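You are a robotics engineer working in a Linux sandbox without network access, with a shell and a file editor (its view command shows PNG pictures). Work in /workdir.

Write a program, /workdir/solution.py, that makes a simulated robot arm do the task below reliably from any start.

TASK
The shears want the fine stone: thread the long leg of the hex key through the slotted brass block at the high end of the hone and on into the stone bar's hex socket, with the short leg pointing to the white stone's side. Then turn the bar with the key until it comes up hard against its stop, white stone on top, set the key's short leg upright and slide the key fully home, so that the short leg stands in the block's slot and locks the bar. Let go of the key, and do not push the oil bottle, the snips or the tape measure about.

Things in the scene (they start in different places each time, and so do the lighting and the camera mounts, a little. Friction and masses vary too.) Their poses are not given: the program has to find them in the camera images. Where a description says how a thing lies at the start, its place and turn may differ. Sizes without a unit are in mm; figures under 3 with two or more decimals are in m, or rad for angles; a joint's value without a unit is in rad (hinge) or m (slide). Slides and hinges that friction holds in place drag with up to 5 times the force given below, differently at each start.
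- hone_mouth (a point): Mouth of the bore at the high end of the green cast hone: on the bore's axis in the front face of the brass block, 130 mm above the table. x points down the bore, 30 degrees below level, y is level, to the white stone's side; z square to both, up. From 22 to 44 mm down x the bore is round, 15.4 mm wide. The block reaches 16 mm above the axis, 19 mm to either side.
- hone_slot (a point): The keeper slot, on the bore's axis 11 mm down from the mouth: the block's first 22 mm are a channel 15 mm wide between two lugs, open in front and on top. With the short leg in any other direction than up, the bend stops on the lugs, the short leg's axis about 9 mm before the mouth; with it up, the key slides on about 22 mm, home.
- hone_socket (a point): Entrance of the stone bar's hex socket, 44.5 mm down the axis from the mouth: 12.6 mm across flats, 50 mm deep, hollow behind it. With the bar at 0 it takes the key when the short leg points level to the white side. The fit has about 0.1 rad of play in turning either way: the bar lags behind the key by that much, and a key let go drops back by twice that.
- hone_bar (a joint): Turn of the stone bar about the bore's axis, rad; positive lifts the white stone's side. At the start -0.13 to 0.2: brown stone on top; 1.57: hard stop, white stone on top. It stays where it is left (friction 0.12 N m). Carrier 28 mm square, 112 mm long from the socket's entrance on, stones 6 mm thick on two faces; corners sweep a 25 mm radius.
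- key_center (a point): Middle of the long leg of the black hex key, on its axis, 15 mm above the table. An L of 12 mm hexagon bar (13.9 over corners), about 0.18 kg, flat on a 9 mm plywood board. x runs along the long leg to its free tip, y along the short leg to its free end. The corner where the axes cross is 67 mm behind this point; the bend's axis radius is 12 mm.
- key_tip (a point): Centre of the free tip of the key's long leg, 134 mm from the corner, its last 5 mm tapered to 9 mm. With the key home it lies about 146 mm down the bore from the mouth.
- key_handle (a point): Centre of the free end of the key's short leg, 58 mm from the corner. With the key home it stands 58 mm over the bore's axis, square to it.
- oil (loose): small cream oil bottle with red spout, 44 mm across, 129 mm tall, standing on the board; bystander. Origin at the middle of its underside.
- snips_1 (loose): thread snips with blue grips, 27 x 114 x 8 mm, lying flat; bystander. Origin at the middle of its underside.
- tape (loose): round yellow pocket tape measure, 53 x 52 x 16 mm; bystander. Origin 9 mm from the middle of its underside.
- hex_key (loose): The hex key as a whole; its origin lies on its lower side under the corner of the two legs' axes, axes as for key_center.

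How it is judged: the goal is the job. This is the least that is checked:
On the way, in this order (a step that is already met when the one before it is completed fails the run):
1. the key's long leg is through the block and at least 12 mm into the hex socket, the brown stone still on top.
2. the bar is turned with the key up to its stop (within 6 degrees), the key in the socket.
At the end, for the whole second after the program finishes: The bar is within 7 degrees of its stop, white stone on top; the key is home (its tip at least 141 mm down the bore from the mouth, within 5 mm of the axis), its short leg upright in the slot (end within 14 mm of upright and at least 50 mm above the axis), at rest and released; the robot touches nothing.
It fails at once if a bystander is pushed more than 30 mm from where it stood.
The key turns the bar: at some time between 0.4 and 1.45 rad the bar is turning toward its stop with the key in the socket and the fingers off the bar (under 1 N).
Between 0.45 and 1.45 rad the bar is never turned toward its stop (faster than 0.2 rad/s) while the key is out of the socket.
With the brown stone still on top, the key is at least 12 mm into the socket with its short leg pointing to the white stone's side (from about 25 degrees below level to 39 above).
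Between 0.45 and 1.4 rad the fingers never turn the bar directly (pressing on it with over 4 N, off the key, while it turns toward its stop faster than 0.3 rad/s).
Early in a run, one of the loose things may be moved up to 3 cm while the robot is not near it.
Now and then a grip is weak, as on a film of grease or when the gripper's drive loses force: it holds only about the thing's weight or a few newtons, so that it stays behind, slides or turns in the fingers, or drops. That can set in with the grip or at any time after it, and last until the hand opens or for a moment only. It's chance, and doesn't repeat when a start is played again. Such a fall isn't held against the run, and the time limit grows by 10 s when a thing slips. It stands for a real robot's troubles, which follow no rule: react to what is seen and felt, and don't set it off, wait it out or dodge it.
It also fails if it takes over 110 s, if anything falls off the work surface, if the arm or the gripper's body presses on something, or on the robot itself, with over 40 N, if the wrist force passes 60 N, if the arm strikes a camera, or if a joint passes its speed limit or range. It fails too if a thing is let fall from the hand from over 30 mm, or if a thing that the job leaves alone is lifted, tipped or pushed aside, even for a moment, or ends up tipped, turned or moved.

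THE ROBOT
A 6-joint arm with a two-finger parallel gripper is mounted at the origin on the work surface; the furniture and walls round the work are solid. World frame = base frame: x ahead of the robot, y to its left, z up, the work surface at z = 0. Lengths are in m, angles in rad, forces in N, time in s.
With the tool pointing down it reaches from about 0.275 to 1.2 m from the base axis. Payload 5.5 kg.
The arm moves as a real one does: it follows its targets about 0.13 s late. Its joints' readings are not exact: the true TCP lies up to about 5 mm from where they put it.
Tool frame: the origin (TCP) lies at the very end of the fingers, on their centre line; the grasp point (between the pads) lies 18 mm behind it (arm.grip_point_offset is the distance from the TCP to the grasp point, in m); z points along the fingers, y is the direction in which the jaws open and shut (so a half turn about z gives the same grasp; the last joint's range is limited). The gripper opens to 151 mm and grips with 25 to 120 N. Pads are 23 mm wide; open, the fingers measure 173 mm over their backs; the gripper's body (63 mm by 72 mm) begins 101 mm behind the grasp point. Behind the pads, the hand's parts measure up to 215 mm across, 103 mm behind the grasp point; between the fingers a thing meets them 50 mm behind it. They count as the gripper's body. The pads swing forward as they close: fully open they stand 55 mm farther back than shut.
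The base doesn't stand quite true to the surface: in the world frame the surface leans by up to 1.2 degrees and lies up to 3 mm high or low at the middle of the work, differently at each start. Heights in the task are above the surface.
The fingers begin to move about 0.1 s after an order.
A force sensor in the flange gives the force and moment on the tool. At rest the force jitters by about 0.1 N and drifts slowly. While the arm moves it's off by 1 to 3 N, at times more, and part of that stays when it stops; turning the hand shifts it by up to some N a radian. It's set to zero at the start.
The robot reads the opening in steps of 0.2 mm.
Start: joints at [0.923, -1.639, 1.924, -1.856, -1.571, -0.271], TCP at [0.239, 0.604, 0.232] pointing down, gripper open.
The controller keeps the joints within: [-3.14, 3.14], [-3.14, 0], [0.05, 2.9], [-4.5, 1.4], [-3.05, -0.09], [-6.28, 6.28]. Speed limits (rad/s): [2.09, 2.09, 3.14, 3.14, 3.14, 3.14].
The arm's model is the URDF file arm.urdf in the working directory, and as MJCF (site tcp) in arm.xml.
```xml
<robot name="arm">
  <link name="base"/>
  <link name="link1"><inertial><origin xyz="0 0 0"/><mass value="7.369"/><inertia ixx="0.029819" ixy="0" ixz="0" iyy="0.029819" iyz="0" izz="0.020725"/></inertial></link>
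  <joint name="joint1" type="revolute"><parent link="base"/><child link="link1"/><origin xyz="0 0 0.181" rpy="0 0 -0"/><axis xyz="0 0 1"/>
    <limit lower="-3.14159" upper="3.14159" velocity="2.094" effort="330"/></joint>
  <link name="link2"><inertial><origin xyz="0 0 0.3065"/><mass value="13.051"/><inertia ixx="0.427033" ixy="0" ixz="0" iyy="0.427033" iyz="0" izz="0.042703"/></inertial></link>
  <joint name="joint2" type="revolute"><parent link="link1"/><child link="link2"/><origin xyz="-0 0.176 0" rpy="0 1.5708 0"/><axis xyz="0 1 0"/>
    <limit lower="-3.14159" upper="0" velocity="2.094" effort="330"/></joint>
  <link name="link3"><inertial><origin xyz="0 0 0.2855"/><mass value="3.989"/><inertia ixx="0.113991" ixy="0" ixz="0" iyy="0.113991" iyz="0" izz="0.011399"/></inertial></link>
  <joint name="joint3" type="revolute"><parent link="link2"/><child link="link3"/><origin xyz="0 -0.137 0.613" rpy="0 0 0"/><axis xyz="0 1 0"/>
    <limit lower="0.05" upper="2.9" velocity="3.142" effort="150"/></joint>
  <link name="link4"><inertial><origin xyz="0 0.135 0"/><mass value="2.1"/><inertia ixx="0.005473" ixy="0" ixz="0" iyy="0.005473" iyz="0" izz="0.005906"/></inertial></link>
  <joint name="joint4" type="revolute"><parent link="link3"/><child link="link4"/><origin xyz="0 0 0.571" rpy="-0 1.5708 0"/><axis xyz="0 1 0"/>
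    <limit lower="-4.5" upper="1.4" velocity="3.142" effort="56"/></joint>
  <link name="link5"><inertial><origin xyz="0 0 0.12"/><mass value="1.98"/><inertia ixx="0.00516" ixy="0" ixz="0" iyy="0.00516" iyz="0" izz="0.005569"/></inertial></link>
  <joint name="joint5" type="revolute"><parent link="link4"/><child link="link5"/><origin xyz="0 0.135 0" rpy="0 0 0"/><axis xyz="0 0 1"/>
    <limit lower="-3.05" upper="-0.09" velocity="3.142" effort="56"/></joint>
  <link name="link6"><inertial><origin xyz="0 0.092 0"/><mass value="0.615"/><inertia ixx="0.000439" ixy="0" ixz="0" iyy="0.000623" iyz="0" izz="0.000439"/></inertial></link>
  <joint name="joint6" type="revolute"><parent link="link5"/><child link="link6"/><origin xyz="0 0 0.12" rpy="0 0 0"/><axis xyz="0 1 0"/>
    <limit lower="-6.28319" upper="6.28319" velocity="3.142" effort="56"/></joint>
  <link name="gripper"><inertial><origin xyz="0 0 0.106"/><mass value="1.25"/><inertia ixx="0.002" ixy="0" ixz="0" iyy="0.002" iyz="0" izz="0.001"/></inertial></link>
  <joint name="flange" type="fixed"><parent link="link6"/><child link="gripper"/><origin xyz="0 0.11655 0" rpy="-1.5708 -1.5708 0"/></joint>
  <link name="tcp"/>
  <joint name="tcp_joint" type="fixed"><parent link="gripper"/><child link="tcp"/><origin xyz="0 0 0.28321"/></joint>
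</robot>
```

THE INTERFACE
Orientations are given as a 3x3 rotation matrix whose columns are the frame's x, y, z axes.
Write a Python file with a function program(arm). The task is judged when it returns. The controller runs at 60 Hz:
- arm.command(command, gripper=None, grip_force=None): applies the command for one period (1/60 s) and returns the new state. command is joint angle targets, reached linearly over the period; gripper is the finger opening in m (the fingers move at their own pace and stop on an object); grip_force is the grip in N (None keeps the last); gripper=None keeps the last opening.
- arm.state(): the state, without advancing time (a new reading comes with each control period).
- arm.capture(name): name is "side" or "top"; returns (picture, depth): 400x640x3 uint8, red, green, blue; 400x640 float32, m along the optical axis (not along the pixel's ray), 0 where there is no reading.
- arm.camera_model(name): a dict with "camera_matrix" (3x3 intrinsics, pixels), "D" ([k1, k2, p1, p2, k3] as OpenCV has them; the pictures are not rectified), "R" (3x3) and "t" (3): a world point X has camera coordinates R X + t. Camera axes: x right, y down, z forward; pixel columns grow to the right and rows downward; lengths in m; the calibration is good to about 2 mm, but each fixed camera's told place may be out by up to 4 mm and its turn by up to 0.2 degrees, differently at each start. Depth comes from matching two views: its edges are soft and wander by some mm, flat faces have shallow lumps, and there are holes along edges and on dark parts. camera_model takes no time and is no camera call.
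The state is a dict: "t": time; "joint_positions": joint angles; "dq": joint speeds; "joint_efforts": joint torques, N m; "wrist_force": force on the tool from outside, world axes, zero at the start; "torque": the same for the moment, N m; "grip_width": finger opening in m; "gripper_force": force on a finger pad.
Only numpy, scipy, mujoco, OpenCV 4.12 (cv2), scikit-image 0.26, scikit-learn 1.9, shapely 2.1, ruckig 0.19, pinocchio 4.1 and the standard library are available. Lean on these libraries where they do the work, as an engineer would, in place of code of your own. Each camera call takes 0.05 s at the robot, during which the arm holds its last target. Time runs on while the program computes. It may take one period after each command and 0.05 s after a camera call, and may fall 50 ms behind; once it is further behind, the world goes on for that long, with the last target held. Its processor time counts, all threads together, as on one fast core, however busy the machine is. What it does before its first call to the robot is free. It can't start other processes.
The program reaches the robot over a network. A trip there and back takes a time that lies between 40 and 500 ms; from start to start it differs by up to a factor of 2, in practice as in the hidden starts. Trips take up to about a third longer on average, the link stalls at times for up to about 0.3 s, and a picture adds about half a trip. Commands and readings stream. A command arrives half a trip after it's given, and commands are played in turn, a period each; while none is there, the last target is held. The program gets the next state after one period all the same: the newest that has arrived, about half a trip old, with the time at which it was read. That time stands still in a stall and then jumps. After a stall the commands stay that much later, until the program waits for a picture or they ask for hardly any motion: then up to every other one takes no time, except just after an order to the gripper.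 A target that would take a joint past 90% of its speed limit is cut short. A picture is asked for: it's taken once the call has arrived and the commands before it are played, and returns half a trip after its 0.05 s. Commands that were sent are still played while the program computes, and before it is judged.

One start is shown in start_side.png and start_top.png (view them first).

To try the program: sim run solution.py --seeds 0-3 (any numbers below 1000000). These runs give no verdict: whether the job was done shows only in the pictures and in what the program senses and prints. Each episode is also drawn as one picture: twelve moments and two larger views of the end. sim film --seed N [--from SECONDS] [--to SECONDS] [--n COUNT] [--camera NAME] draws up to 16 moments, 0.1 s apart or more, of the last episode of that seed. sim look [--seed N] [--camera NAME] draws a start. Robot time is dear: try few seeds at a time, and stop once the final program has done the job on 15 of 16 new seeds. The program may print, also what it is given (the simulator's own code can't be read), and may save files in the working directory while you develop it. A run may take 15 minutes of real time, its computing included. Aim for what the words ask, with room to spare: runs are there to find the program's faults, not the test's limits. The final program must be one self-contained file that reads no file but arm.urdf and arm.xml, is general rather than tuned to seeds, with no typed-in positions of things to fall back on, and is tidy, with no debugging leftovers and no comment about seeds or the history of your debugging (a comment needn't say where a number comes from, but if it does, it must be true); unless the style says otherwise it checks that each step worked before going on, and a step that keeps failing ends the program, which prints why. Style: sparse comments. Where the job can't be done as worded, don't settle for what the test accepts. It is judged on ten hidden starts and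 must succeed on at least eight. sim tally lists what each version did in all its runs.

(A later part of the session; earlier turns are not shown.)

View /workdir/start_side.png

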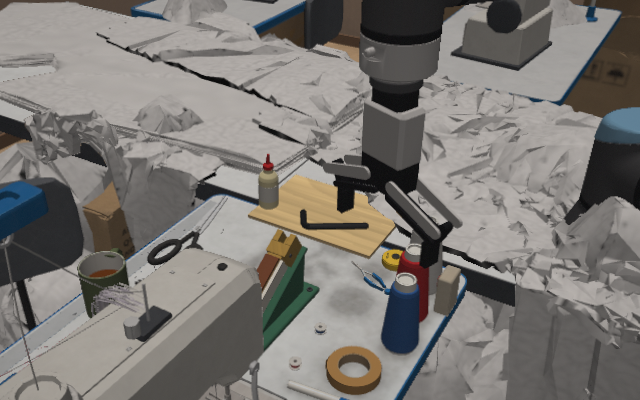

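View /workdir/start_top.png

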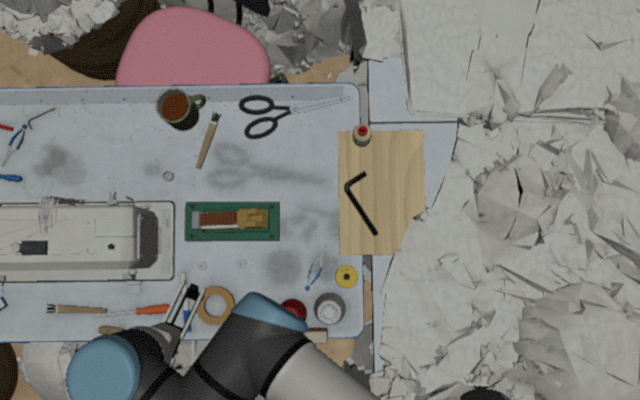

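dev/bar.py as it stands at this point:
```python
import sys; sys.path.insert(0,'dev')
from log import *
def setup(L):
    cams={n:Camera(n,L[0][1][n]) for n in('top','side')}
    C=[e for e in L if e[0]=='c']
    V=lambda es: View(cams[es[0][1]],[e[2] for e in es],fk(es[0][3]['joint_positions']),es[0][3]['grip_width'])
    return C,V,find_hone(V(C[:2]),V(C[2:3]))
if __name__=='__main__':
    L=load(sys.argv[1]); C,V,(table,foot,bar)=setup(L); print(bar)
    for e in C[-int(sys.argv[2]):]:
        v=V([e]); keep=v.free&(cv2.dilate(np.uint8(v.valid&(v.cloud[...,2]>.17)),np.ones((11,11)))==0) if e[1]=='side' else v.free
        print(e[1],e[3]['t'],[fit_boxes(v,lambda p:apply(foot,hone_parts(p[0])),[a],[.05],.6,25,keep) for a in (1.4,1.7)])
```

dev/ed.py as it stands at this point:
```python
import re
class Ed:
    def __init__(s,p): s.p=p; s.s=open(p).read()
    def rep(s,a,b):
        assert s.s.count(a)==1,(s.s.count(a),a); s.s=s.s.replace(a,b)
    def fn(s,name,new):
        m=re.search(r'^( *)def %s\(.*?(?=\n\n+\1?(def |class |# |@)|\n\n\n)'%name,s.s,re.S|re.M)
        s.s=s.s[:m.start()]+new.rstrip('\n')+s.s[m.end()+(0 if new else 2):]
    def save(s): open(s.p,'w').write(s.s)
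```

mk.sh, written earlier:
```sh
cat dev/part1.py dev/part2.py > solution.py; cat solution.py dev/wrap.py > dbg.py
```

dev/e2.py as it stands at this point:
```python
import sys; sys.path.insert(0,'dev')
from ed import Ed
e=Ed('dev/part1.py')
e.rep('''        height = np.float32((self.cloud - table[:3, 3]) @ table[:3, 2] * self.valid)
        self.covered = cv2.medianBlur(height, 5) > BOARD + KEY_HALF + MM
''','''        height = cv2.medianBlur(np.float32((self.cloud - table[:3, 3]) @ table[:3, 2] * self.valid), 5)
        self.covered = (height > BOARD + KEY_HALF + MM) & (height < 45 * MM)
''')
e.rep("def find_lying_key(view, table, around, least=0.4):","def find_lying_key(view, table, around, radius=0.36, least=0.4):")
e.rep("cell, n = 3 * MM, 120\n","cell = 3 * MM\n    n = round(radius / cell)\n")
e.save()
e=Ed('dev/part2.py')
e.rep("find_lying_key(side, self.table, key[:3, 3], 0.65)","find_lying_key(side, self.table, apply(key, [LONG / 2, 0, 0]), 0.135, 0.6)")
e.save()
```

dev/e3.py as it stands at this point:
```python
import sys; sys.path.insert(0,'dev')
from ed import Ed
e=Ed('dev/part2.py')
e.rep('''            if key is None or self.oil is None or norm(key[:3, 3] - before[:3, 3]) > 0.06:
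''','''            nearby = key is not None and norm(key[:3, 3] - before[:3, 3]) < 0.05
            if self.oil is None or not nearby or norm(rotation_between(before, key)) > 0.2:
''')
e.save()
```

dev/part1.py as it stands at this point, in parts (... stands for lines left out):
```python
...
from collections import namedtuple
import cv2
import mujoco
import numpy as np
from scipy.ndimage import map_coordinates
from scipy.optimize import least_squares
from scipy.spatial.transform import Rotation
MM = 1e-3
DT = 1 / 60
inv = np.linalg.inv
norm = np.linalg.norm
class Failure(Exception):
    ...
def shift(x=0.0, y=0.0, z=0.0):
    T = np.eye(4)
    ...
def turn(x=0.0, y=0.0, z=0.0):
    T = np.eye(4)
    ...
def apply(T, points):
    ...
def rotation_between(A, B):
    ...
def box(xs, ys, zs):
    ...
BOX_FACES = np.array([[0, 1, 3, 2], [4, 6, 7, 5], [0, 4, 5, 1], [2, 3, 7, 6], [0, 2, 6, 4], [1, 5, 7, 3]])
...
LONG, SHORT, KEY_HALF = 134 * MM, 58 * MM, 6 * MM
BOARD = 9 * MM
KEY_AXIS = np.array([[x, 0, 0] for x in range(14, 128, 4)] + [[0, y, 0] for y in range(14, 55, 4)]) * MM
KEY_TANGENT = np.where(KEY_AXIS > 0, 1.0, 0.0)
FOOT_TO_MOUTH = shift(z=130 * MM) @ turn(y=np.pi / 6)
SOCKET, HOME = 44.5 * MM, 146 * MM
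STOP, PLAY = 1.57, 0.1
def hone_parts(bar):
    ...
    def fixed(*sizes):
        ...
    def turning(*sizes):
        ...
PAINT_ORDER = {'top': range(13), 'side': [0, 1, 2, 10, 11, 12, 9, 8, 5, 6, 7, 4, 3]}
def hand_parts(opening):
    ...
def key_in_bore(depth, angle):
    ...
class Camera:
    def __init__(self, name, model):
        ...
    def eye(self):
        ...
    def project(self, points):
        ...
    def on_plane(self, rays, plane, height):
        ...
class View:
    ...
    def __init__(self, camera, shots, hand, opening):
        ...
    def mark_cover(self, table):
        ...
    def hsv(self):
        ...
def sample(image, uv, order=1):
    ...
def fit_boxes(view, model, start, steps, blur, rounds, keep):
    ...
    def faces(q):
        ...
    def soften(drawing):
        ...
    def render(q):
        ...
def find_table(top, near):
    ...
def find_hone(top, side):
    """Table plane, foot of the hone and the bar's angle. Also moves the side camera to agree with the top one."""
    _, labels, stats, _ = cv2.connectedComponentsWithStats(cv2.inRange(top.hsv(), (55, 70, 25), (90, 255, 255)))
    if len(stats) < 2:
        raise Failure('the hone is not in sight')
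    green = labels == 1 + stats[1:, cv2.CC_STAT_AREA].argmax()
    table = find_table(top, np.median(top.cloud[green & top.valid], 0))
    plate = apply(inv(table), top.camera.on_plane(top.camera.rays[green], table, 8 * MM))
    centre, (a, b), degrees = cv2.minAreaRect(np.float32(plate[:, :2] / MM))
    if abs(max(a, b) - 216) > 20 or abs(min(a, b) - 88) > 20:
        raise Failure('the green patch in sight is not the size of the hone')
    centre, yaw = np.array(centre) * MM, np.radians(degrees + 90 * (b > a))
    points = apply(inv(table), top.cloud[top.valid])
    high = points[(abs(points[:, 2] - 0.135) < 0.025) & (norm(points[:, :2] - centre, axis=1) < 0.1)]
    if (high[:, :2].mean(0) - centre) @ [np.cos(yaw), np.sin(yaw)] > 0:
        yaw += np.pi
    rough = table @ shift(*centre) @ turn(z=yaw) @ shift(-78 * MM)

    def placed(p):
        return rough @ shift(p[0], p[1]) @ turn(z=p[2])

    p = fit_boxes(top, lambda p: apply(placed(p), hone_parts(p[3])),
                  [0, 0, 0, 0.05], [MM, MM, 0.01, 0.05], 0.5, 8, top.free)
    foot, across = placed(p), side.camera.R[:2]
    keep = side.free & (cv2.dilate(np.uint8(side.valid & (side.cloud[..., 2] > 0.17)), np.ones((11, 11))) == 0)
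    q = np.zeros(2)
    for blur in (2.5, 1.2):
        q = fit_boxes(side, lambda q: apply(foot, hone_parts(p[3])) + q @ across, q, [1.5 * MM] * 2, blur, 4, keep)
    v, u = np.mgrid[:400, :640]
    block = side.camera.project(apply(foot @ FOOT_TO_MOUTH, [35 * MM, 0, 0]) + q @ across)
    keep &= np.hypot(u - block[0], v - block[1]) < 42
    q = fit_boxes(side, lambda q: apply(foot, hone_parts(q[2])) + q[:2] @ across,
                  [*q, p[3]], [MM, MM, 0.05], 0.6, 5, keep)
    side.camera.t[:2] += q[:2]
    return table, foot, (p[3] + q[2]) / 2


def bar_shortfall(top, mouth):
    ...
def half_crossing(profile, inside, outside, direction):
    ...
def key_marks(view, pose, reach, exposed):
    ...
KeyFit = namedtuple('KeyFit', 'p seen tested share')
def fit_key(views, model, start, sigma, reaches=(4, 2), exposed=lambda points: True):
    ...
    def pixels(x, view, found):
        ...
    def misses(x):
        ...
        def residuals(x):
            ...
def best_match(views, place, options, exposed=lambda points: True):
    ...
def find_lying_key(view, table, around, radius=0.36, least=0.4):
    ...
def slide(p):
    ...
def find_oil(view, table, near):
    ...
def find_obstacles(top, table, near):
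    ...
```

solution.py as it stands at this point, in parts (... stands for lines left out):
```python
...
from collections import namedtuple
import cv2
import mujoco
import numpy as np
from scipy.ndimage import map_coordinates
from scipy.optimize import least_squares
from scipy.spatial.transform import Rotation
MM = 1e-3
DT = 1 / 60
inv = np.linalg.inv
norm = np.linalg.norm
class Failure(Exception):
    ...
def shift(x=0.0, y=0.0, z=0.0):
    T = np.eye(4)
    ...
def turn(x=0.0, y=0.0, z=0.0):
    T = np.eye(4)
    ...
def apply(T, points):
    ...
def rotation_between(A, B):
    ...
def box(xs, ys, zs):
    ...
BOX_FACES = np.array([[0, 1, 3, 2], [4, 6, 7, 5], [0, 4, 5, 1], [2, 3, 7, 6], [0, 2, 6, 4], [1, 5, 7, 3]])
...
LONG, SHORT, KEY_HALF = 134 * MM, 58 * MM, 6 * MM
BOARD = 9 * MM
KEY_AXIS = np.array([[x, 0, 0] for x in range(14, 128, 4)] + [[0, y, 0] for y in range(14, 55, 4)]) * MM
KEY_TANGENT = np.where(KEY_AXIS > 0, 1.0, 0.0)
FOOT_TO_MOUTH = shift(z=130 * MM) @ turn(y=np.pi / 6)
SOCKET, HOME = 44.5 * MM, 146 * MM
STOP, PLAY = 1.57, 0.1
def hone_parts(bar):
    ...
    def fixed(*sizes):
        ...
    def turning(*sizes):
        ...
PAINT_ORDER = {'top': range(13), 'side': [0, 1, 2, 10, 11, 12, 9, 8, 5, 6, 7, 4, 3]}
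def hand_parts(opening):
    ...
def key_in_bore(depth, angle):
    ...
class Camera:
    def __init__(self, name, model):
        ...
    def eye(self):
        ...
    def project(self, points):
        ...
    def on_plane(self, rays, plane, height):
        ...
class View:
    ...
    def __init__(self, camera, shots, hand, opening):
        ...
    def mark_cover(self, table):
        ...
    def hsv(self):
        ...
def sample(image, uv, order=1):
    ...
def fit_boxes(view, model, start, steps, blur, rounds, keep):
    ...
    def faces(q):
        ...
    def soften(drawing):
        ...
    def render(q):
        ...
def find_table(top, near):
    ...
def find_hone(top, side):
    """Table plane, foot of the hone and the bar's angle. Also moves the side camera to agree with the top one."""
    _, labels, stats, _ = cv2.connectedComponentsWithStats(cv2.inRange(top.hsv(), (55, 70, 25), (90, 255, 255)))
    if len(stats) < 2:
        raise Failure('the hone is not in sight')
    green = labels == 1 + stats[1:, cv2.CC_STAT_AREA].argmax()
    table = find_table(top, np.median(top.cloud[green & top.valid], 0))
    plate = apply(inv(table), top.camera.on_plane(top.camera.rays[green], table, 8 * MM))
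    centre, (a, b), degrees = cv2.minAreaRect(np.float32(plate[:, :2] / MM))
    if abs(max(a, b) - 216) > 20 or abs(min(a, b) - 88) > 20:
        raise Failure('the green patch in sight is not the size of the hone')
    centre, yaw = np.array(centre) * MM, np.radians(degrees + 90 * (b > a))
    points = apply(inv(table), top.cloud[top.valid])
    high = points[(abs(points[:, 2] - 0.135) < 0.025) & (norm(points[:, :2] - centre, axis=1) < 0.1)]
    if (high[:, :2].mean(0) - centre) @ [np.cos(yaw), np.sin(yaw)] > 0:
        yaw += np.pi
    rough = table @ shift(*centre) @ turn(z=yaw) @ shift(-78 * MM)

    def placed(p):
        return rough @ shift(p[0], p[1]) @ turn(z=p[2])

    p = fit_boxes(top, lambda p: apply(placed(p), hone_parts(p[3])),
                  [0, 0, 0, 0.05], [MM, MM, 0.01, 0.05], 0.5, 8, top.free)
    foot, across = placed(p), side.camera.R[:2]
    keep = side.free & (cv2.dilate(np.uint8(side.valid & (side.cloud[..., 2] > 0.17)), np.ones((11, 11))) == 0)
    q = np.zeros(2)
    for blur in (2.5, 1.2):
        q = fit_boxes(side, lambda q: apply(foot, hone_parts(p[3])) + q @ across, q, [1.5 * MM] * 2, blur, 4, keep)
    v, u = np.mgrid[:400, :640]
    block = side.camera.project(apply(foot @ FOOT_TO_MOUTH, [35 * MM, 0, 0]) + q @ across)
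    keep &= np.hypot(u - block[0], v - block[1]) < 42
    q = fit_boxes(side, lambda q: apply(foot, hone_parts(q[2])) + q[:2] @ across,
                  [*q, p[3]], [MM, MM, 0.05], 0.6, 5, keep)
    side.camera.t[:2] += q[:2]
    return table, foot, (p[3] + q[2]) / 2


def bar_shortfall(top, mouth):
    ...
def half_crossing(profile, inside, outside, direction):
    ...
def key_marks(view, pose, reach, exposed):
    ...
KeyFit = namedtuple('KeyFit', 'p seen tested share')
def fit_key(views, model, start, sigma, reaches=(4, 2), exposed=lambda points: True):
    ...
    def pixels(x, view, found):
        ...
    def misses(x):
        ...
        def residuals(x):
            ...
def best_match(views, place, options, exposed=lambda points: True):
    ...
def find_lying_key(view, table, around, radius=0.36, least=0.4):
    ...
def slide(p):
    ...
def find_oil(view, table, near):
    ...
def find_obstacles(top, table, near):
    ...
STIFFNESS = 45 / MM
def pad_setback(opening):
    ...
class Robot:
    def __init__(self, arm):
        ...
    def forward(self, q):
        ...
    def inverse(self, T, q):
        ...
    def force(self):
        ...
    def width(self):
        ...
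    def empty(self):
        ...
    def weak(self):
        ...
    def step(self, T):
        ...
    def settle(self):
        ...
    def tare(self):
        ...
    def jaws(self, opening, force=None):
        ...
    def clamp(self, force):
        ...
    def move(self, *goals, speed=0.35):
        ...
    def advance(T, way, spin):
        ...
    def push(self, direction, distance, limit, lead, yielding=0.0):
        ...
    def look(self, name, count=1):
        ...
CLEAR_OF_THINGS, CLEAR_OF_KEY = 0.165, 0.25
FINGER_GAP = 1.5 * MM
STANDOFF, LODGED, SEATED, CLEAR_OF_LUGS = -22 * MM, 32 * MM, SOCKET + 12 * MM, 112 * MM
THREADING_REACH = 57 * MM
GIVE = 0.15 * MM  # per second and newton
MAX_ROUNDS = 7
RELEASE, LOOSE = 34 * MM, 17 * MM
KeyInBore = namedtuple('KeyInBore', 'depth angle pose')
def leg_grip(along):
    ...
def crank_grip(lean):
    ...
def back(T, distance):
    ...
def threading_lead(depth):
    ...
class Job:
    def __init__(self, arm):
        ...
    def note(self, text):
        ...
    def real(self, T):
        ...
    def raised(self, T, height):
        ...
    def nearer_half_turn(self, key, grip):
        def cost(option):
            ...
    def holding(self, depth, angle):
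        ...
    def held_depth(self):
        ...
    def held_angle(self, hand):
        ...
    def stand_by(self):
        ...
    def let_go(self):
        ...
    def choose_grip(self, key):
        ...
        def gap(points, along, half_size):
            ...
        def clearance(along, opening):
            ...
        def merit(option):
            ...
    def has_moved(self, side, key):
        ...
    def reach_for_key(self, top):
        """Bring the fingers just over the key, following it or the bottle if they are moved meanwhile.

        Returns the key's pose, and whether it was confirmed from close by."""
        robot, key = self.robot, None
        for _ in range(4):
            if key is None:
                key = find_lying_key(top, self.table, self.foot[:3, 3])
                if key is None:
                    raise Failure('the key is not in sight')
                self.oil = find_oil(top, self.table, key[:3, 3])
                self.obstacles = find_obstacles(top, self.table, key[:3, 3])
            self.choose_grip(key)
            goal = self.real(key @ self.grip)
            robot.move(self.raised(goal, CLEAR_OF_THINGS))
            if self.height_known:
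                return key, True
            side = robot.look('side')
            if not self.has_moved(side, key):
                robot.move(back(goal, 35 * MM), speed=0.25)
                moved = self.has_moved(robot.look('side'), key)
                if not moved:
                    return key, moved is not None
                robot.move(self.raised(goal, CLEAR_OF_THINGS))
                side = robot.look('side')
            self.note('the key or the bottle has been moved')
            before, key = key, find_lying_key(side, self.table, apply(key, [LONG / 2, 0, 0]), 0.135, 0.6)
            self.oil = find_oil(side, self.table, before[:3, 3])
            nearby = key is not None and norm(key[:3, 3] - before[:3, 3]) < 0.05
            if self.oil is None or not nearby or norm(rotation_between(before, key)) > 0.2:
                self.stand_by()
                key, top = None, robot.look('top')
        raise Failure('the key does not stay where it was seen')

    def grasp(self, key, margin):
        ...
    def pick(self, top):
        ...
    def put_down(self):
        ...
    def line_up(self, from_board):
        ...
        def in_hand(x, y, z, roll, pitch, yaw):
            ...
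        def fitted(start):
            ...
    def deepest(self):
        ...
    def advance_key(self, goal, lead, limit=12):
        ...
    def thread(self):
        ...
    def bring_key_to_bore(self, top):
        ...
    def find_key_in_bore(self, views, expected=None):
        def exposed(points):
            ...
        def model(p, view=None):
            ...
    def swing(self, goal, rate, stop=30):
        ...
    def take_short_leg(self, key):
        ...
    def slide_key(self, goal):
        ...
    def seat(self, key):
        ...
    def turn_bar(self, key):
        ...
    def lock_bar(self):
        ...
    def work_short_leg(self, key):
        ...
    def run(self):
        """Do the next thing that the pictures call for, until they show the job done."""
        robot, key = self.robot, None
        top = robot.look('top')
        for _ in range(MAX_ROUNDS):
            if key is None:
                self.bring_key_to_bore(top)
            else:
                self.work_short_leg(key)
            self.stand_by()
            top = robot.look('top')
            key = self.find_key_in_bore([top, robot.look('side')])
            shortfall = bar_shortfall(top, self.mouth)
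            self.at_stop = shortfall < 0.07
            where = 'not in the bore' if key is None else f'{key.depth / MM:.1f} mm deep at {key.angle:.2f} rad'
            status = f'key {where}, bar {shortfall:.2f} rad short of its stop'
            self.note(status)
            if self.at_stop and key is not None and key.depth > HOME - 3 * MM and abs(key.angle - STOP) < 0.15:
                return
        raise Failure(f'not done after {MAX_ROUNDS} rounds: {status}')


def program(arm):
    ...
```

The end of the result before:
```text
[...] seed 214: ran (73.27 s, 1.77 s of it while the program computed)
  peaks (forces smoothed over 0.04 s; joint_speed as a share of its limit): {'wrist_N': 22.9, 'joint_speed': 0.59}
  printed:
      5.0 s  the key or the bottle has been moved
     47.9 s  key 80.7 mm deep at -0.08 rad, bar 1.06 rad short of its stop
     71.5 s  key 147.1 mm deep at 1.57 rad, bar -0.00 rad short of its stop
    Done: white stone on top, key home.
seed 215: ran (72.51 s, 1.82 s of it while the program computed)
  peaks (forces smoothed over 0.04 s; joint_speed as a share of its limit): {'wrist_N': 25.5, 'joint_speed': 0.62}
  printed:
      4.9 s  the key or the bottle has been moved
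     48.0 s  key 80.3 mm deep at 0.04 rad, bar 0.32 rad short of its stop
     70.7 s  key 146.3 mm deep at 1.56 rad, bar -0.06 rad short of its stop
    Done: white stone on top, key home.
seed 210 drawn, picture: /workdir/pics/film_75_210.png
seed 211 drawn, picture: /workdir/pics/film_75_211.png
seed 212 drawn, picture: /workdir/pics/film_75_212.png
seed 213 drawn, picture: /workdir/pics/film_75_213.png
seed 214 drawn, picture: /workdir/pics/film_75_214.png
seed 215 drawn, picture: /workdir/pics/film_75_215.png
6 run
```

```bash
cd /workdir && sim look --seed 212 --camera top; sim film --seed 213 --from 9 --to 24 --n 16
```

View /workdir/pics/film_75_212.png

```text
picture: /workdir/pics/look_2.png
picture: /workdir/pics/part_4_213.png
```

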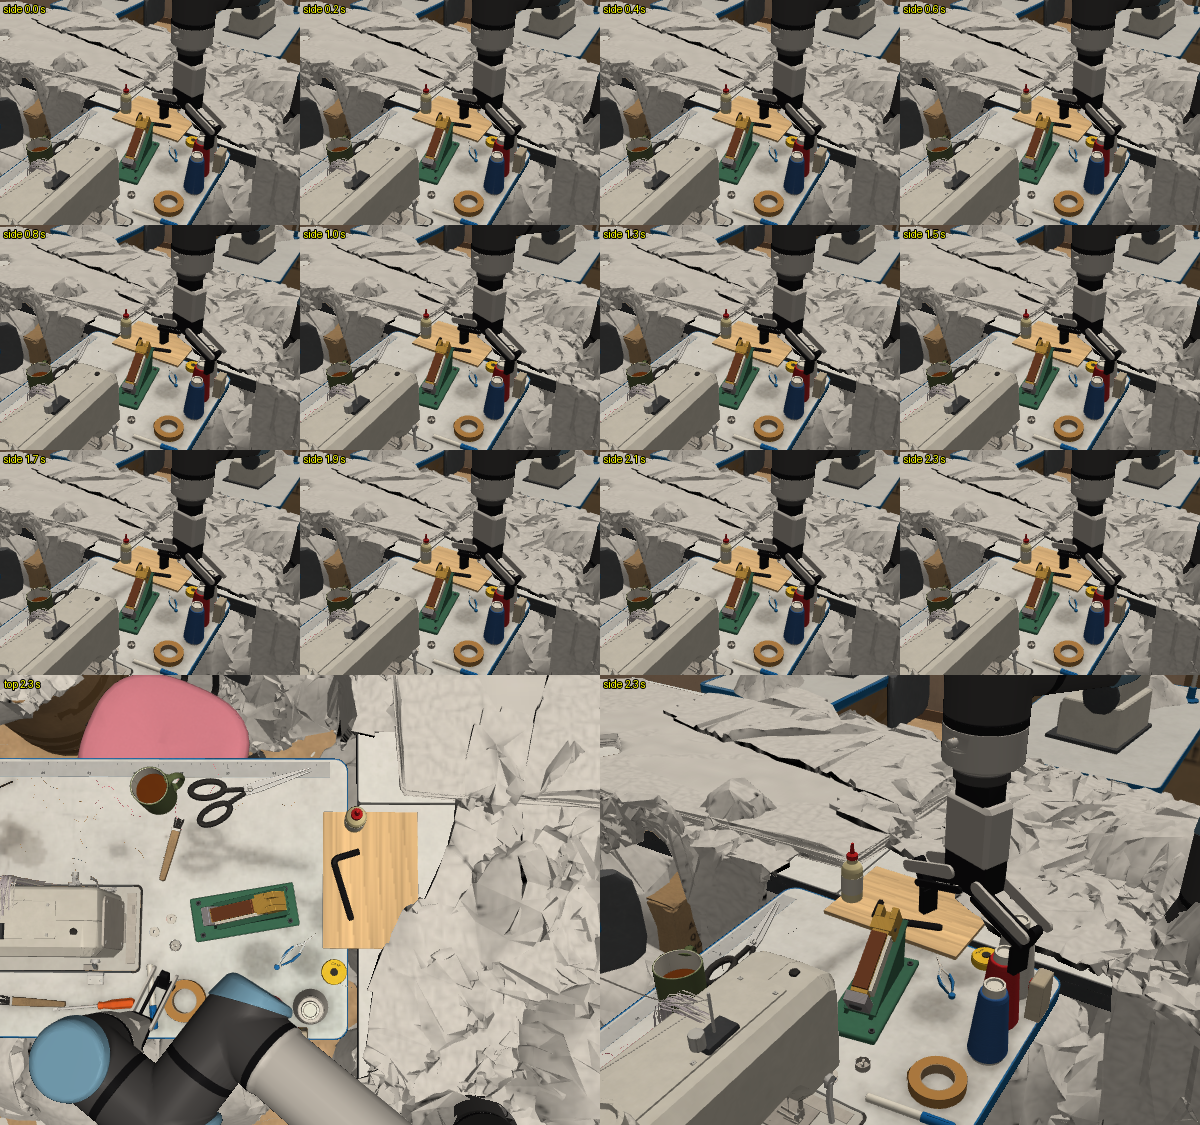

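```bash
cd /workdir && sim run dbg.py --seeds 212 2>&1 | head -8
```

View /workdir/pics/part_4_213.png

```text
seed 212: ran (29.14 s, 4.08 s of it while the program computed)
  peaks (forces smoothed over 0.04 s; joint_speed as a share of its limit): {'wrist_N': 4.85, 'joint_speed': 0.57}
  printed:
    /workdir/dev/logs/350528.pkl
            fit ['top'] [  0.6   1.9 -18.9] [41] 42 0.98
            fit ['side'] [ 1.   4.  12.9] [14] 14 1.0
      4.6 s  the key or the bottle has been moved
            fit ['top'] [ -1.6   2.3 -20.5] [42] 42 1.0
```

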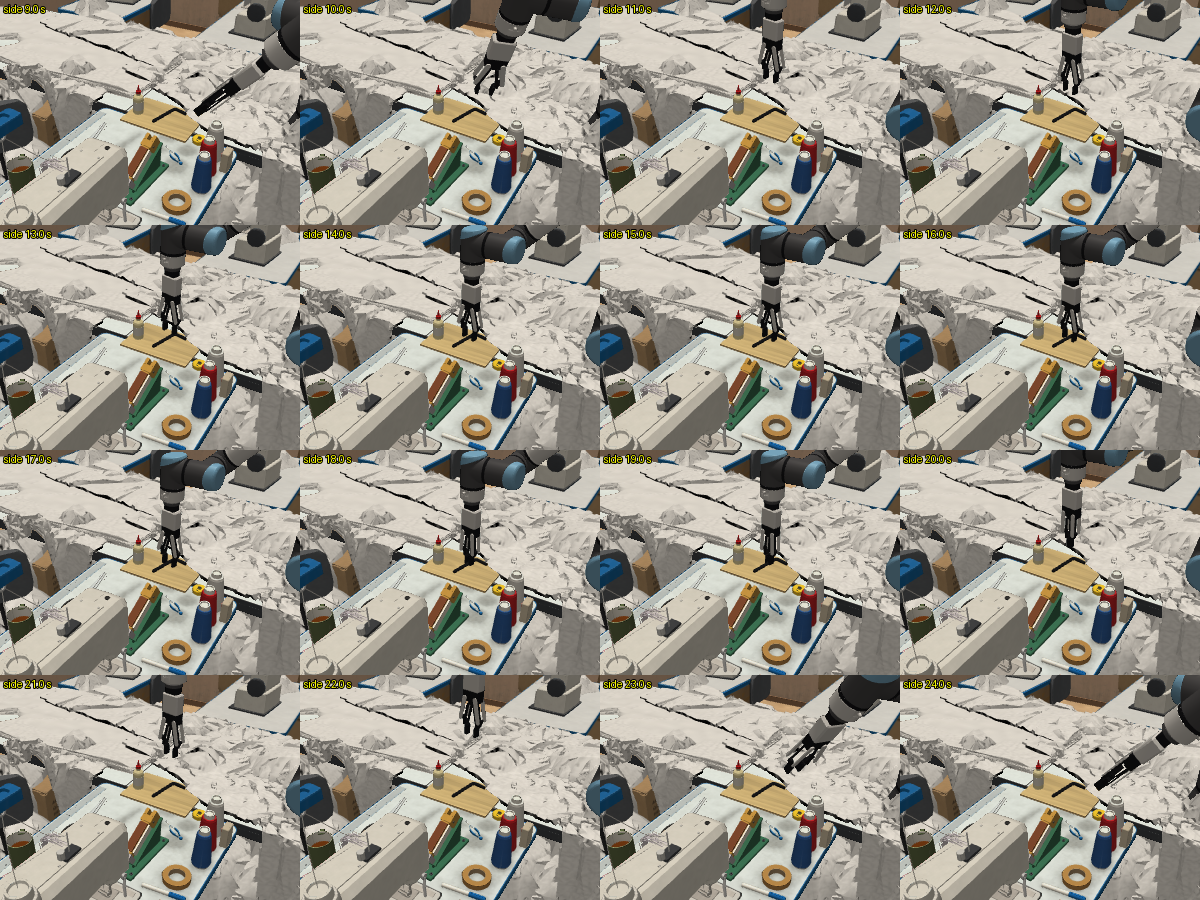

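```bash
cd /workdir && cat > dev/h.py <<'E'
import sys,glob; sys.path.insert(0,'dev')
from bar import *
L=load('350528'); C,V,(table,foot,bar)=setup(L)
print([(e[1],round(e[3]['t'],1)) for e in C], bar)
for es in (C[:2],C[:1],C[1:2]):
    top=V(es); m=cv2.inRange(top.hsv(), (55, 70, 25), (90, 255, 255))
    _,lab,st,_=cv2.connectedComponentsWithStats(m); print(sorted(st[1:,4])[-4:])
    g=lab==1+st[1:,4].argmax()
    plate = apply(inv(table), top.camera.on_plane(top.camera.rays[g], table, 8 * MM)); print(cv2.minAreaRect(np.float32(plate[:, :2] / MM)), np.percentile(top.hsv()[g],[5,50,95],axis=0))
key=None
j=Job.__new__(Job); j.table=table
for e in C[3:]:
    v=V([e])
    if e[1]=='top':
        key=find_lying_key(v,table,foot[:3,3]); j.oil=find_oil(v,table,key[:3,3]); print('top',key[:3,3],j.oil)
    else: print(' side',e[3]['t'],find_oil(v,table,j.oil),j.has_moved(v,key))
ims=[]
top=V(C[:2]); c=top.camera.project(foot[:3,3]); im=np.uint8(top.image)[...,::-1].copy(); m=cv2.inRange(top.hsv(), (55, 70, 25), (90, 255, 255))
for x in(im,cv2.merge([m]*3)): ims.append(cv2.resize(cv2.getRectSubPix(x,(150,150),(float(c[0])-30,float(c[1]))),None,fx=3,fy=3))
for e in C[4:6]:
    v=V([e]); c=v.camera.project(j.oil+[0,0,.05]); im=np.uint8(v.image)[...,::-1].copy(); im[~v.free]//=2
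    ims.append(cv2.resize(cv2.getRectSubPix(im,(150,150),(float(c[0]),float(c[1]))),None,fx=3,fy=3))
cv2.imwrite('dev/a.png',np.hstack(ims))
E
python3 dev/h.py
```

View /workdir/dev/a.png

```text
[('top', 0.3), ('top', 0.6), ('side', 0.9), ('top', 1.7), ('side', 5.0), ('top', 8.2), ('side', 11.4), ('top', 14.7), ('side', 18.0), ('top', 21.3), ('side', 24.5), ('top', 27.8)] -0.030935742431718663
[np.int32(9), np.int32(21), np.int32(66), np.int32(502)]
((432.263427734375, 486.4759521484375), (201.18096923828125, 73.08876037597656), 78.62877655029297) [[70. 70. 82.]
 [72. 72. 84.]
 [73. 75. 86.]]
[np.int32(19), np.int32(27), np.int32(68), np.int32(467)]
((436.62628173828125, 477.32012939453125), (51.0892333984375, 190.68983459472656), 0.2209617644548416) [[70.  70.  81. ]
 [72.  72.  84. ]
 [73.7 76.  86. ]]
[np.int32(13), np.int32(19), np.int32(35), np.int32(444)]
((454.9516906738281, 486.22100830078125), (65.88687896728516, 172.16885375976562), 8.37509822845459) [[70. 70. 81.]
 [72. 72. 84.]
 [73. 75. 86.]]
top [0.578 0.285 0.022] [0.652 0.24  0.017]
 side 4.95 [0.655 0.236 0.017] True
top [0.595 0.294 0.022] [0.654 0.24  0.017]
 side 11.3583 [0.655 0.236 0.017] True
top [0.595 0.294 0.022] [0.652 0.24  0.017]
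 side 18.0083 [0.653 0.235 0.017] True
top [0.595 0.294 0.022] [0.652 0.24  0.017]
 side 24.4583 [0.655 0.236 0.017] True
top [0.595 0.294 0.022] [0.654 0.24  0.017]
```

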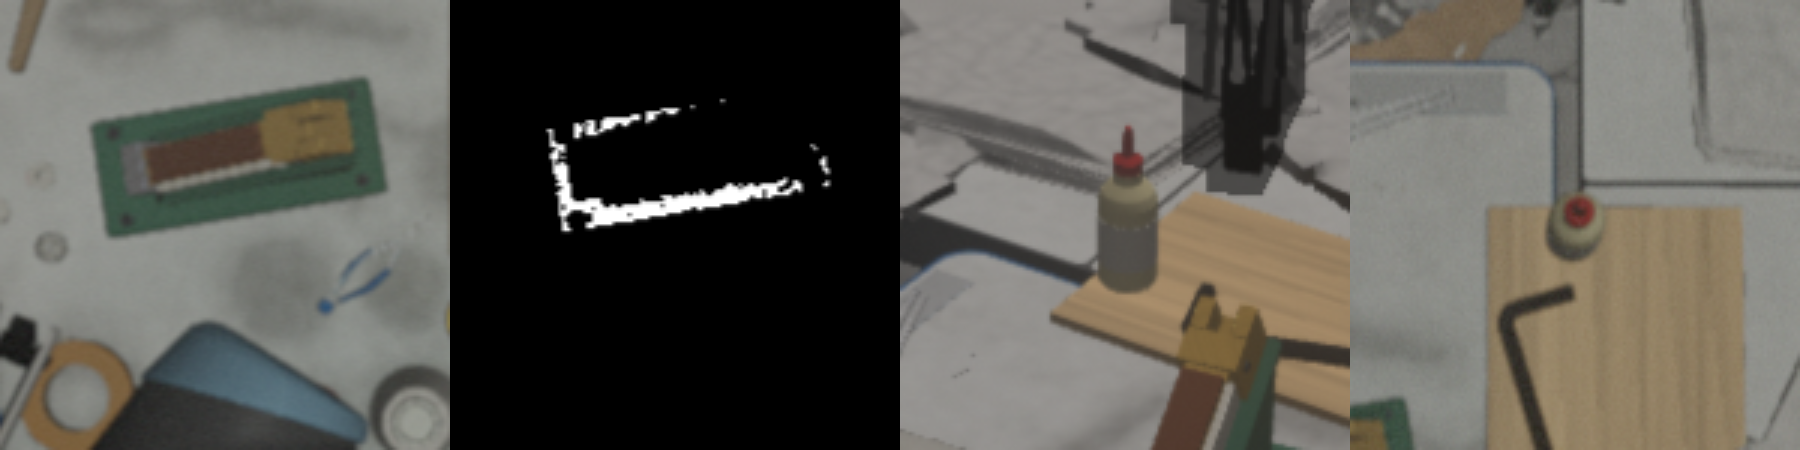

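```bash
cd /workdir && cat > dev/h2.py <<'E'
import sys,glob; sys.path.insert(0,'dev')
from bar import *
d=pickle.load(open(sorted(glob.glob('dev/cap_*.pkl'))[0],'rb')); print(type(d), d.keys() if hasattr(d,'keys') else [type(x) for x in d])
for f in sorted(glob.glob('dev/logs/*.pkl')):
    L=load(f[-10:-4]); C,V,(table,foot,bar)=setup(L); top=V(C[:2]); side=V(C[2:3])
    P=apply(foot,[[x,y,.008] for x in np.arange(.02,.16,.01) for y in(-.038,.038)]); uv=np.int32(top.camera.project(P)+.5)
    g=lambda v:np.percentile(cv2.GaussianBlur(v.image,(0,0),1).reshape(-1,3),[.1,99],axis=0).round().ravel()
    print(f[-10:-4],g(top),g(side),np.median(top.hsv()[uv[:,1],uv[:,0]],0),(side.camera.t-L[0][1]['side']['t'])*1e3)
E
python3 dev/h2.py
```

```text
<class 'dict'> dict_keys(['top', 'top_m', 'side', 'side_m', 's'])
300288 [ 11.  12.  13. 166. 170. 171.] [ 14.  14.  15. 161. 162. 163.] [ 78. 110.  81.] [-2.801 -1.923  0.   ]
313698 [ 12.  12.  13. 158. 161. 162.] [ 13.  13.  14. 161. 161. 162.] [ 77. 109.  84.] [ 1.057 -5.092  0.   ]
316020 [ 11.  11.  11. 152. 155. 154.] [ 13.  13.  14. 161. 159. 162.] [ 75. 107.  79.] [-1.752  1.826  0.   ]
316584 [ 12.  12.  13. 148. 152. 153.] [ 13.  13.  14. 148. 150. 152.] [77. 84. 83.] [-0.178 -5.618  0.   ]
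317457 [ 11.  11.  11. 153. 156. 156.] [ 22.  23.  23. 179. 179. 185.] [ 77. 111.  70.] [-3.262  6.734  0.   ]
328191 [ 21.  22.  22. 165. 166. 163.] [ 28.  29.  29. 164. 160. 154.] [74. 83. 94.] [-1.885  7.215  0.   ]
333484 [ 10.  11.  11. 156. 156. 154.] [ 17.  19.  20. 171. 168. 169.] [ 77. 113.  73.] [-10.607  -5.875   0.   ]
337583 [ 11.  10.  11. 155. 160. 157.] [ 22.  27.  26. 171. 165. 162.] [ 79. 113.  77.] [ 0.859 -0.381  0.   ]
342962 [ 10.  10.  10. 150. 155. 158.] [ 13.  13.  14. 166. 169. 176.] [ 77. 114.  81.] [ 0.726 -1.682  0.   ]
343851 [ 11.  11.  12. 164. 166. 165.] [ 15.  15.  15. 160. 159. 160.] [ 77. 105.  92.] [-1.089  0.918  0.   ]
344222 [ 11.  11.  11. 149. 153. 154.] [ 25.  26.  27. 173. 174. 176.] [ 75.  109.   75.5] [-0.689 -6.237  0.   ]
346094 [ 11.  11.  12. 151. 155. 156.] [ 27.  31.  31. 179. 180. 182.] [ 78. 112.  75.] [1.475 6.26  0.   ]
349146 [ 12.  12.  13. 160. 163. 163.] [ 15.  15.  16. 179. 179. 180.] [ 74.  109.5  83. ] [-4.834 -0.708  0.   ]
350528 [ 13.  13.  14. 152. 149. 144.] [ 17.  24.  24. 165. 158. 155.] [45.  40.  93.5] [-0.418  7.279  0.   ]
350757 [ 11.  10.  11. 165. 166. 162.] [ 15.  16.  17. 175. 174. 175.] [ 75.  110.5  76.5] [-3.267  9.255  0.   ]
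368743 [ 12.  12.  12. 160. 163. 165.] [ 14.  14.  15. 170. 171. 175.] [ 76. 108.  79.] [ 7.531 -0.3    0.   ]
```

```bash
cd /workdir && cp solution.py dev/solution_v2.py && cat > dev/e4.py <<'E'
import sys; sys.path.insert(0,'dev')
from ed import Ed
e=Ed('dev/part1.py')
e.rep('''    _, labels, stats, _ = cv2.connectedComponentsWithStats(cv2.inRange(top.hsv(), (55, 70, 25), (90, 255, 255)))
''','''    hsv = top.hsv()
    _, labels, stats, _ = cv2.connectedComponentsWithStats(cv2.inRange(hsv, (55, 35, 25), (90, 255, 255)))
''')
e.rep('''.argmax()
    table = find_table''','''.argmax()
    green &= hsv[..., 1] > 0.68 * np.median(hsv[green, 1])
    table = find_table''')
e.save()
e=Ed('dev/part2.py')
e.rep("robot, key = self.robot, None\n        for _ in range(4):","robot, key, sightings = self.robot, None, []\n        for _ in range(4):")
e.rep('''                self.obstacles = find_obstacles(top, self.table, key[:3, 3])
''','''                self.obstacles = find_obstacles(top, self.table, key[:3, 3])
                sightings.append(key[:3, 3])
''')
e.rep('''                return key, True
''','''                return key, True
            if len(sightings) > 2 and norm(sightings[-1] - sightings[-2]) < 3 * MM:
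                return key, False
''')
e.save()
E
python3 dev/e4.py && sh mk.sh && cat > dev/h3.py <<'E'
import sys,glob; sys.path.insert(0,'dev')
from bar import *
import solution as S, solution_v2 as O
def starts():
    for f in sorted(glob.glob('dev/logs/*.pkl')):
        L=load(f[-10:-4]); C=[e for e in L if e[0]=='c']
        yield f[-10:-4],L[0][1],[e[2] for e in C[:2]],[C[2][2]],C[0][3]
    for f in sorted(glob.glob('dev/cap_*.pkl')):
        d=pickle.load(open(f,'rb')); one=lambda x:[x] if isinstance(x,tuple) else list(x[:2])
        yield f[-10:-4],{n:d[n+'_m'] for n in('top','side')},one(d['top']),one(d['side'])[:1],d['s']
def run(M,m,t,s,st,fade=0):
    if fade: t=[(np.uint8(a*(1-fade)+fade*170),b) for a,b in t]
    c={n:M.Camera(n,m[n]) for n in m}; H=fk(st['joint_positions'])
    try: r=M.find_hone(M.View(c['top'],t,H,st['grip_width']),M.View(c['side'],s,H,st['grip_width']))
    except M.Failure as e: return np.full(7,np.nan)
    return np.r_[r[1][:3,3]*1e3,np.arctan2(r[1][1,0],r[1][0,0])*1e3,r[2]*1e3,(c['side'].t-m['side']['t'])[:2]*1e3]
for id,*a in starts():
    n=run(S,*a); print(id,(n-run(O,*a)).round(1),' faded',(run(S,*a,fade=.17)-n).round(1))
E
python3 dev/h3.py; python3 dev/h.py | tail -9
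```

```text
300288 [ 0.  -0.  -0.  -0.   0.1  0.   0. ]  faded [-0.   0.   0.   0.  -1.7 -0.  -0. ]
313698 [-0. -0. -0.  0. -1. -0. -0.]  faded [ 0.   0.   0.   0.1 -3.2  0.  -0. ]
316020 [-0.  -0.  -0.  -0.1  0.7  0.   0. ]  faded [-0.   0.  -0.   0.  -0.6  0.  -0. ]
316584 [-0.  -0.   0.1 -0.1  1.1  0.   0.1]  faded [ 0.   0.1  0.   0.2  0.   0.1 -0.1]
317457 [-0.   0.   0.  -0.   1.3 -0.   0. ]  faded [-0.   0.   0.  -0.2  0.9  0.  -0. ]
328191 [-0.  -0.   0.  -0.1 -0.8 -0.  -0. ]  faded [-0.   0.  -0.  -0.1  0.9 -0.  -0. ]
333484 [ 0.   0.   0.   0.1  0.3  0.  -0. ]  faded [-0.1  0.   0.   0.  -0.  -0.   0. ]
337583 [-0.  -0.  -0.  -0.1  0.  -0.   0. ]  faded [0.  0.  0.  0.  2.1 0.  0. ]
342962 [ 0.  0.  0.  0. -1.  0. -0.]  faded [-0.   0.   0.  -0.1  0.5  0.  -0. ]
343851 [0. 0. 0. 0. 0. 0. 0.]  faded [ 0.   0.  -0.  -0.1 -1.7 -0.3  0.5]
344222 [-0.   0.   0.  -0.9 -6.   0.  -0. ]  faded [ 0.1  0.1 -0.   0.8  4.6  0.1  0. ]
346094 [ 0.   0.  -0.   0.   2.7  0.   0. ]  faded [-0.   0.   0.  -0.1 -3.6  0.  -0.1]
349146 [-0.  -0.   0.  -0.1  0.6 -0.   0. ]  faded [ 0.   0.  -0.  -0.1 -1.2  0.  -0.1]
350528 [ 64.8 -17.6   0.8 403.  -17.2   3.5  -3.7]  faded [0.  0.  0.  0.3 3.2 0.  0. ]
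350757 [ 0.   0.  -0.   0.1  0.9  0.   0. ]  faded [-0.   0.   0.  -0.2 -0.3 -0.  -0. ]
368743 [-0. -0.  0. -0.  0. -0.  0.]  faded [-0.   0.  -0.  -0.  -0.6 -0.  -0. ]
269902 [ 0.   0.  -0.   0.   0.7  0.   0. ]  faded [ 0.  -0.  -0.   0.1  0.6 -0.  -0. ]
269936 [-0.   0.  -0.  -0.   2.5  0.7 -1. ]  faded [ 0.  -0.  -0.   0.1  0.7 -0.4  1. ]
270353 [ 0.   0.  -0.   0.2  0.2  0.   0. ]  faded [-0.   0.   0.  -0.1  0.8 -0.  -0. ]
270388 [-0.   0.  -0.  -0.1 -1.4 -0.  -0.1]  faded [ 0.   0.  -0.   0.3  0.2  0.1 -0. ]
top [0.578 0.285 0.021] [0.652 0.24  0.016]
 side 4.95 [0.654 0.243 0.016] False
top [0.595 0.294 0.021] [0.654 0.24  0.016]
 side 11.3583 [0.654 0.243 0.016] False
top [0.595 0.294 0.021] [0.652 0.24  0.016]
 side 18.0083 [0.652 0.242 0.016] False
top [0.595 0.294 0.021] [0.652 0.24  0.016]
 side 24.4583 [0.654 0.243 0.016] False
top [0.595 0.294 0.021] [0.654 0.24  0.016]
Traceback (most recent call last):
  File "/workdir/dev/h3.py", line 17, in <module>
    for id,*a in starts():
                 ~~~~~~^^
  File "/workdir/dev/h3.py", line 10, in starts
    yield f[-10:-4],{n:d[n+'_m'] for n in('top','side')},one(d['top']),one(d['side'])[:1],d['s']
                                                                                          ~^^^^^
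KeyError: 's'
```

```bash
cd /workdir && cat > dev/h4.py <<'E'
import sys,glob; sys.path.insert(0,'dev')
src=open('dev/h3.py').read().split('for id,*a')[0].replace("d['s']","d.get('s',ST)")
from bar import *
ST=[e for e in load('350528') if e[0]=='c'][0][3]
exec(src)
m0=cv2.minAreaRect; last=[]
def mar(p):
    r=m0(p); last[:]=sorted(r[1]); return r
cv2.minAreaRect=mar
for id,*a in starts():
    o=run(O,*a); n=run(S,*a); s=np.round(last,0); run(S,*a,fade=.17); print(id,s,np.round(last,0),(n-o).round(1))
E
python3 dev/h4.py
```

```text
300288 [ 86. 215.] [ 87. 216.] [ 0.  -0.  -0.  -0.   0.1  0.   0. ]
313698 [ 87. 216.] [ 87. 216.] [-0. -0. -0.  0. -1. -0. -0.]
316020 [ 87. 214.] [ 87. 214.] [-0.  -0.  -0.  -0.1  0.7  0.   0. ]
316584 [ 89. 218.] [ 88. 218.] [-0.  -0.   0.1 -0.1  1.1  0.   0.1]
317457 [ 86. 214.] [ 87. 215.] [-0.   0.   0.  -0.   1.3 -0.   0. ]
328191 [ 87. 215.] [ 87. 215.] [-0.  -0.   0.  -0.1 -0.8 -0.  -0. ]
333484 [ 86. 215.] [ 86. 215.] [ 0.   0.   0.   0.1  0.3  0.  -0. ]
337583 [ 87. 215.] [ 88. 215.] [-0.  -0.  -0.  -0.1  0.  -0.   0. ]
342962 [ 88. 216.] [ 88. 217.] [ 0.  0.  0.  0. -1.  0. -0.]
343851 [ 87. 215.] [ 87. 215.] [0. 0. 0. 0. 0. 0. 0.]
344222 [ 87. 216.] [ 88. 216.] [-0.   0.   0.  -0.9 -6.   0.  -0. ]
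346094 [ 87. 216.] [ 87. 216.] [ 0.   0.  -0.   0.   2.7  0.   0. ]
349146 [ 87. 216.] [ 87. 216.] [-0.  -0.   0.  -0.1  0.6 -0.   0. ]
350528 [ 87. 215.] [ 87. 214.] [ 64.8 -17.6   0.8 403.  -17.2   3.5  -3.7]
350757 [ 86. 214.] [ 86. 214.] [ 0.   0.  -0.   0.1  0.9  0.   0. ]
368743 [ 87. 215.] [ 87. 215.] [-0. -0.  0. -0.  0. -0.  0.]
269902 [ 87. 215.] [ 87. 215.] [ 0.   0.  -0.   0.   0.7  0.   0. ]
269936 [ 87. 214.] [ 87. 215.] [-0.   0.  -0.  -0.   2.5  0.7 -1. ]
270353 [ 86. 214.] [ 86. 214.] [ 0.   0.  -0.   0.2  0.2  0.   0. ]
270388 [ 86. 215.] [ 87. 215.] [-0.   0.  -0.  -0.1 -1.4 -0.  -0.1]
461307 [ 89. 217.] [ 89. 217.] [-0.  -0.   0.2 -0.   6.7  0.   0. ]
461481 [ 88. 216.] [ 88. 217.] [ 0.   0.   0.   0.1 -0.6  0.  -0. ]
461908 [ 86. 214.] [ 86. 215.] [ 0.   0.   0.   0.2 -1.8  0.  -0.1]
461968 [ 88. 217.] [ 88. 217.] [ 0.   0.  -0.  -0.1 -2.6  0.  -0.1]
468966 [ 87. 216.] [ 87. 216.] [ 0.   0.  -0.   0.   0.1  0.   0. ]
469562 [ 87. 215.] [ 88. 215.] [-0.  -0.   0.  -0.   1.9 -0.   0.1]
469808 [ 87. 215.] [ 87. 215.] [-0.  -0.  -0.  -0.1  0.1 -0.   0.1]
470310 [ 86. 215.] [ 87. 215.] [ 0.   0.  -0.   0.   0.3  0.  -0. ]
476709 [ 88. 216.] [ 88. 216.] [-0.   0.  -0.  -0.1  1.  -0.  -0. ]
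476807 [ 87. 214.] [ 87. 214.] [ 0.  -0.   0.  -0.1  3.   0.   0. ]
477502 [ 86. 214.] [ 86. 214.] [-0. -0.  0.  0.  0. -0. -0.]
479356 [ 89. 217.] [ 88. 217.] [ 0.   0.  -0.1 -0.1 -0.6 -0.  -0.1]
```

```bash
cd /workdir && sed -i 's/abs(max(a, b) - 216) > 20 or abs(min(a, b) - 88) > 20/abs(max(a, b) - 216) > 10 or abs(min(a, b) - 88) > 10/' dev/part1.py && sh mk.sh && sim run dbg.py --seeds 212-213 > dev/out.txt 2>&1; cat dev/out.txt
```

```text
seed 212: ran (78.13 s, 1.93 s of it while the program computed)
  peaks (forces smoothed over 0.04 s; joint_speed as a share of its limit): {'wrist_N': 23.62, 'joint_speed': 0.66}
  printed:
    /workdir/dev/logs/350528.pkl
            fit ['top'] [ -1.3  -0.1 -19.6] [42] 42 1.0
            fit ['side'] [-1.4 -0.9 -2. ] [15] 15 1.0
            fit ['side'] [-1.4 -0.5 -5.4] [12] 12 1.0
            push 10.1 0.024 True [-2.5 -0.2  4.7] 0.040075 2
     16.1 s  the key fell from the fingers
            fit ['top', 'side'] [  130.9 -1209.2     0.     -0.      0.1     0. ] [1 1] 3 0.67
     19.7 s  key not in the bore, bar 1.04 rad short of its stop
            fit ['top'] [-0.3 -2.9 46.4] [42] 42 1.0
            push 25.8 0.02 True [-2.8 -0.6  6.4] 0.040075 3
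            fit ['top', 'side'] [-2.6  6.5  0.5 -0.5 -0.   1.3 -8.8  6.4 -3.3] [18 23] 41 1.0
            push 43.9 0.041 False [ 0.2  0.2 -0.4] 0.007328 56
            fit ['side'] [  36.5 -105.1   -0.1    0.     0.7    5.1] [9] 9 1.0
            push 50.2 0.038 False [ 0.7 -1.  -1.3] 0.007328 56
            fit ['top', 'side'] [  76.6 -180.9    0.4   -0.2   -5.6   -4.3] [22 22] 44 1.0
     54.4 s  key 76.6 mm deep at -0.18 rad, bar 0.99 rad short of its stop
            push 72.1 0.079 True [  1.3 -10.7   9. ] 0.016946 6
            fit ['top', 'side'] [ 148.  1576.3   -0.     0.    -1.8    0. ] [9 8] 18 0.94
     76.4 s  key 148.0 mm deep at 1.58 rad, bar 0.03 rad short of its stop
    Done: white stone on top, key home.
seed 213: ran (67.54 s, 2.31 s of it while the program computed)
  peaks (forces smoothed over 0.04 s; joint_speed as a share of its limit): {'wrist_N': 25.58, 'joint_speed': 0.62}
  printed:
    /workdir/dev/logs/353528.pkl
            fit ['top'] [ -2.9   2.3 -29.1] [42] 42 1.0
            fit ['side'] [-19.5  -0.9   2.3] [42] 42 1.0
      4.9 s  the key or the bottle has been moved
            fit ['side'] [ -1.4   2.5 -28.1] [42] 42 1.0
            fit ['top'] [ -2.7   3.4 -29.8] [42] 42 1.0
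            fit ['side'] [-1.5 -0.6  1.5] [42] 42 1.0
            fit ['side'] [-1.5 -0.7  2.3] [37] 37 1.0
            push 16.9 0.024 True [-1.7 -0.5  4.2] 0.040075 2
            fit ['top', 'side'] [ 2.5  0.4  0.8 -0.2  0.  -0.7  0.1 -1.3  0.3] [15 25] 41 0.98
            push 33.3 0.041 False [ 0.2 -0.2 -0.4] 0.007328 56
            fit ['side'] [ 35.6 -48.   -0.1   0.   -0.3   1.1] [17] 17 1.0
            push 39.2 0.039 False [ 0.   0.1 -0.1] 0.007328 56
            fit ['top', 'side'] [  76.5 -135.8    0.3   -0.5   -8.2   -3.5] [22 22] 44 1.0
     43.5 s  key 76.5 mm deep at -0.14 rad, bar 1.05 rad short of its stop
            push 61.9 0.079 True [ -0.8 -10.9   9.7] 0.016946 6
            fit ['top', 'side'] [ 146.3 1581.5    0.     0.1   -0.9   -0.1] [9 9] 18 1.0
     65.8 s  key 146.3 mm deep at 1.58 rad, bar 0.00 rad short of its stop
    Done: white stone on top, key home.
seed 212 drawn, picture: /workdir/pics/film_78_212.png
seed 213 drawn, picture: /workdir/pics/film_78_213.png
2 run
```

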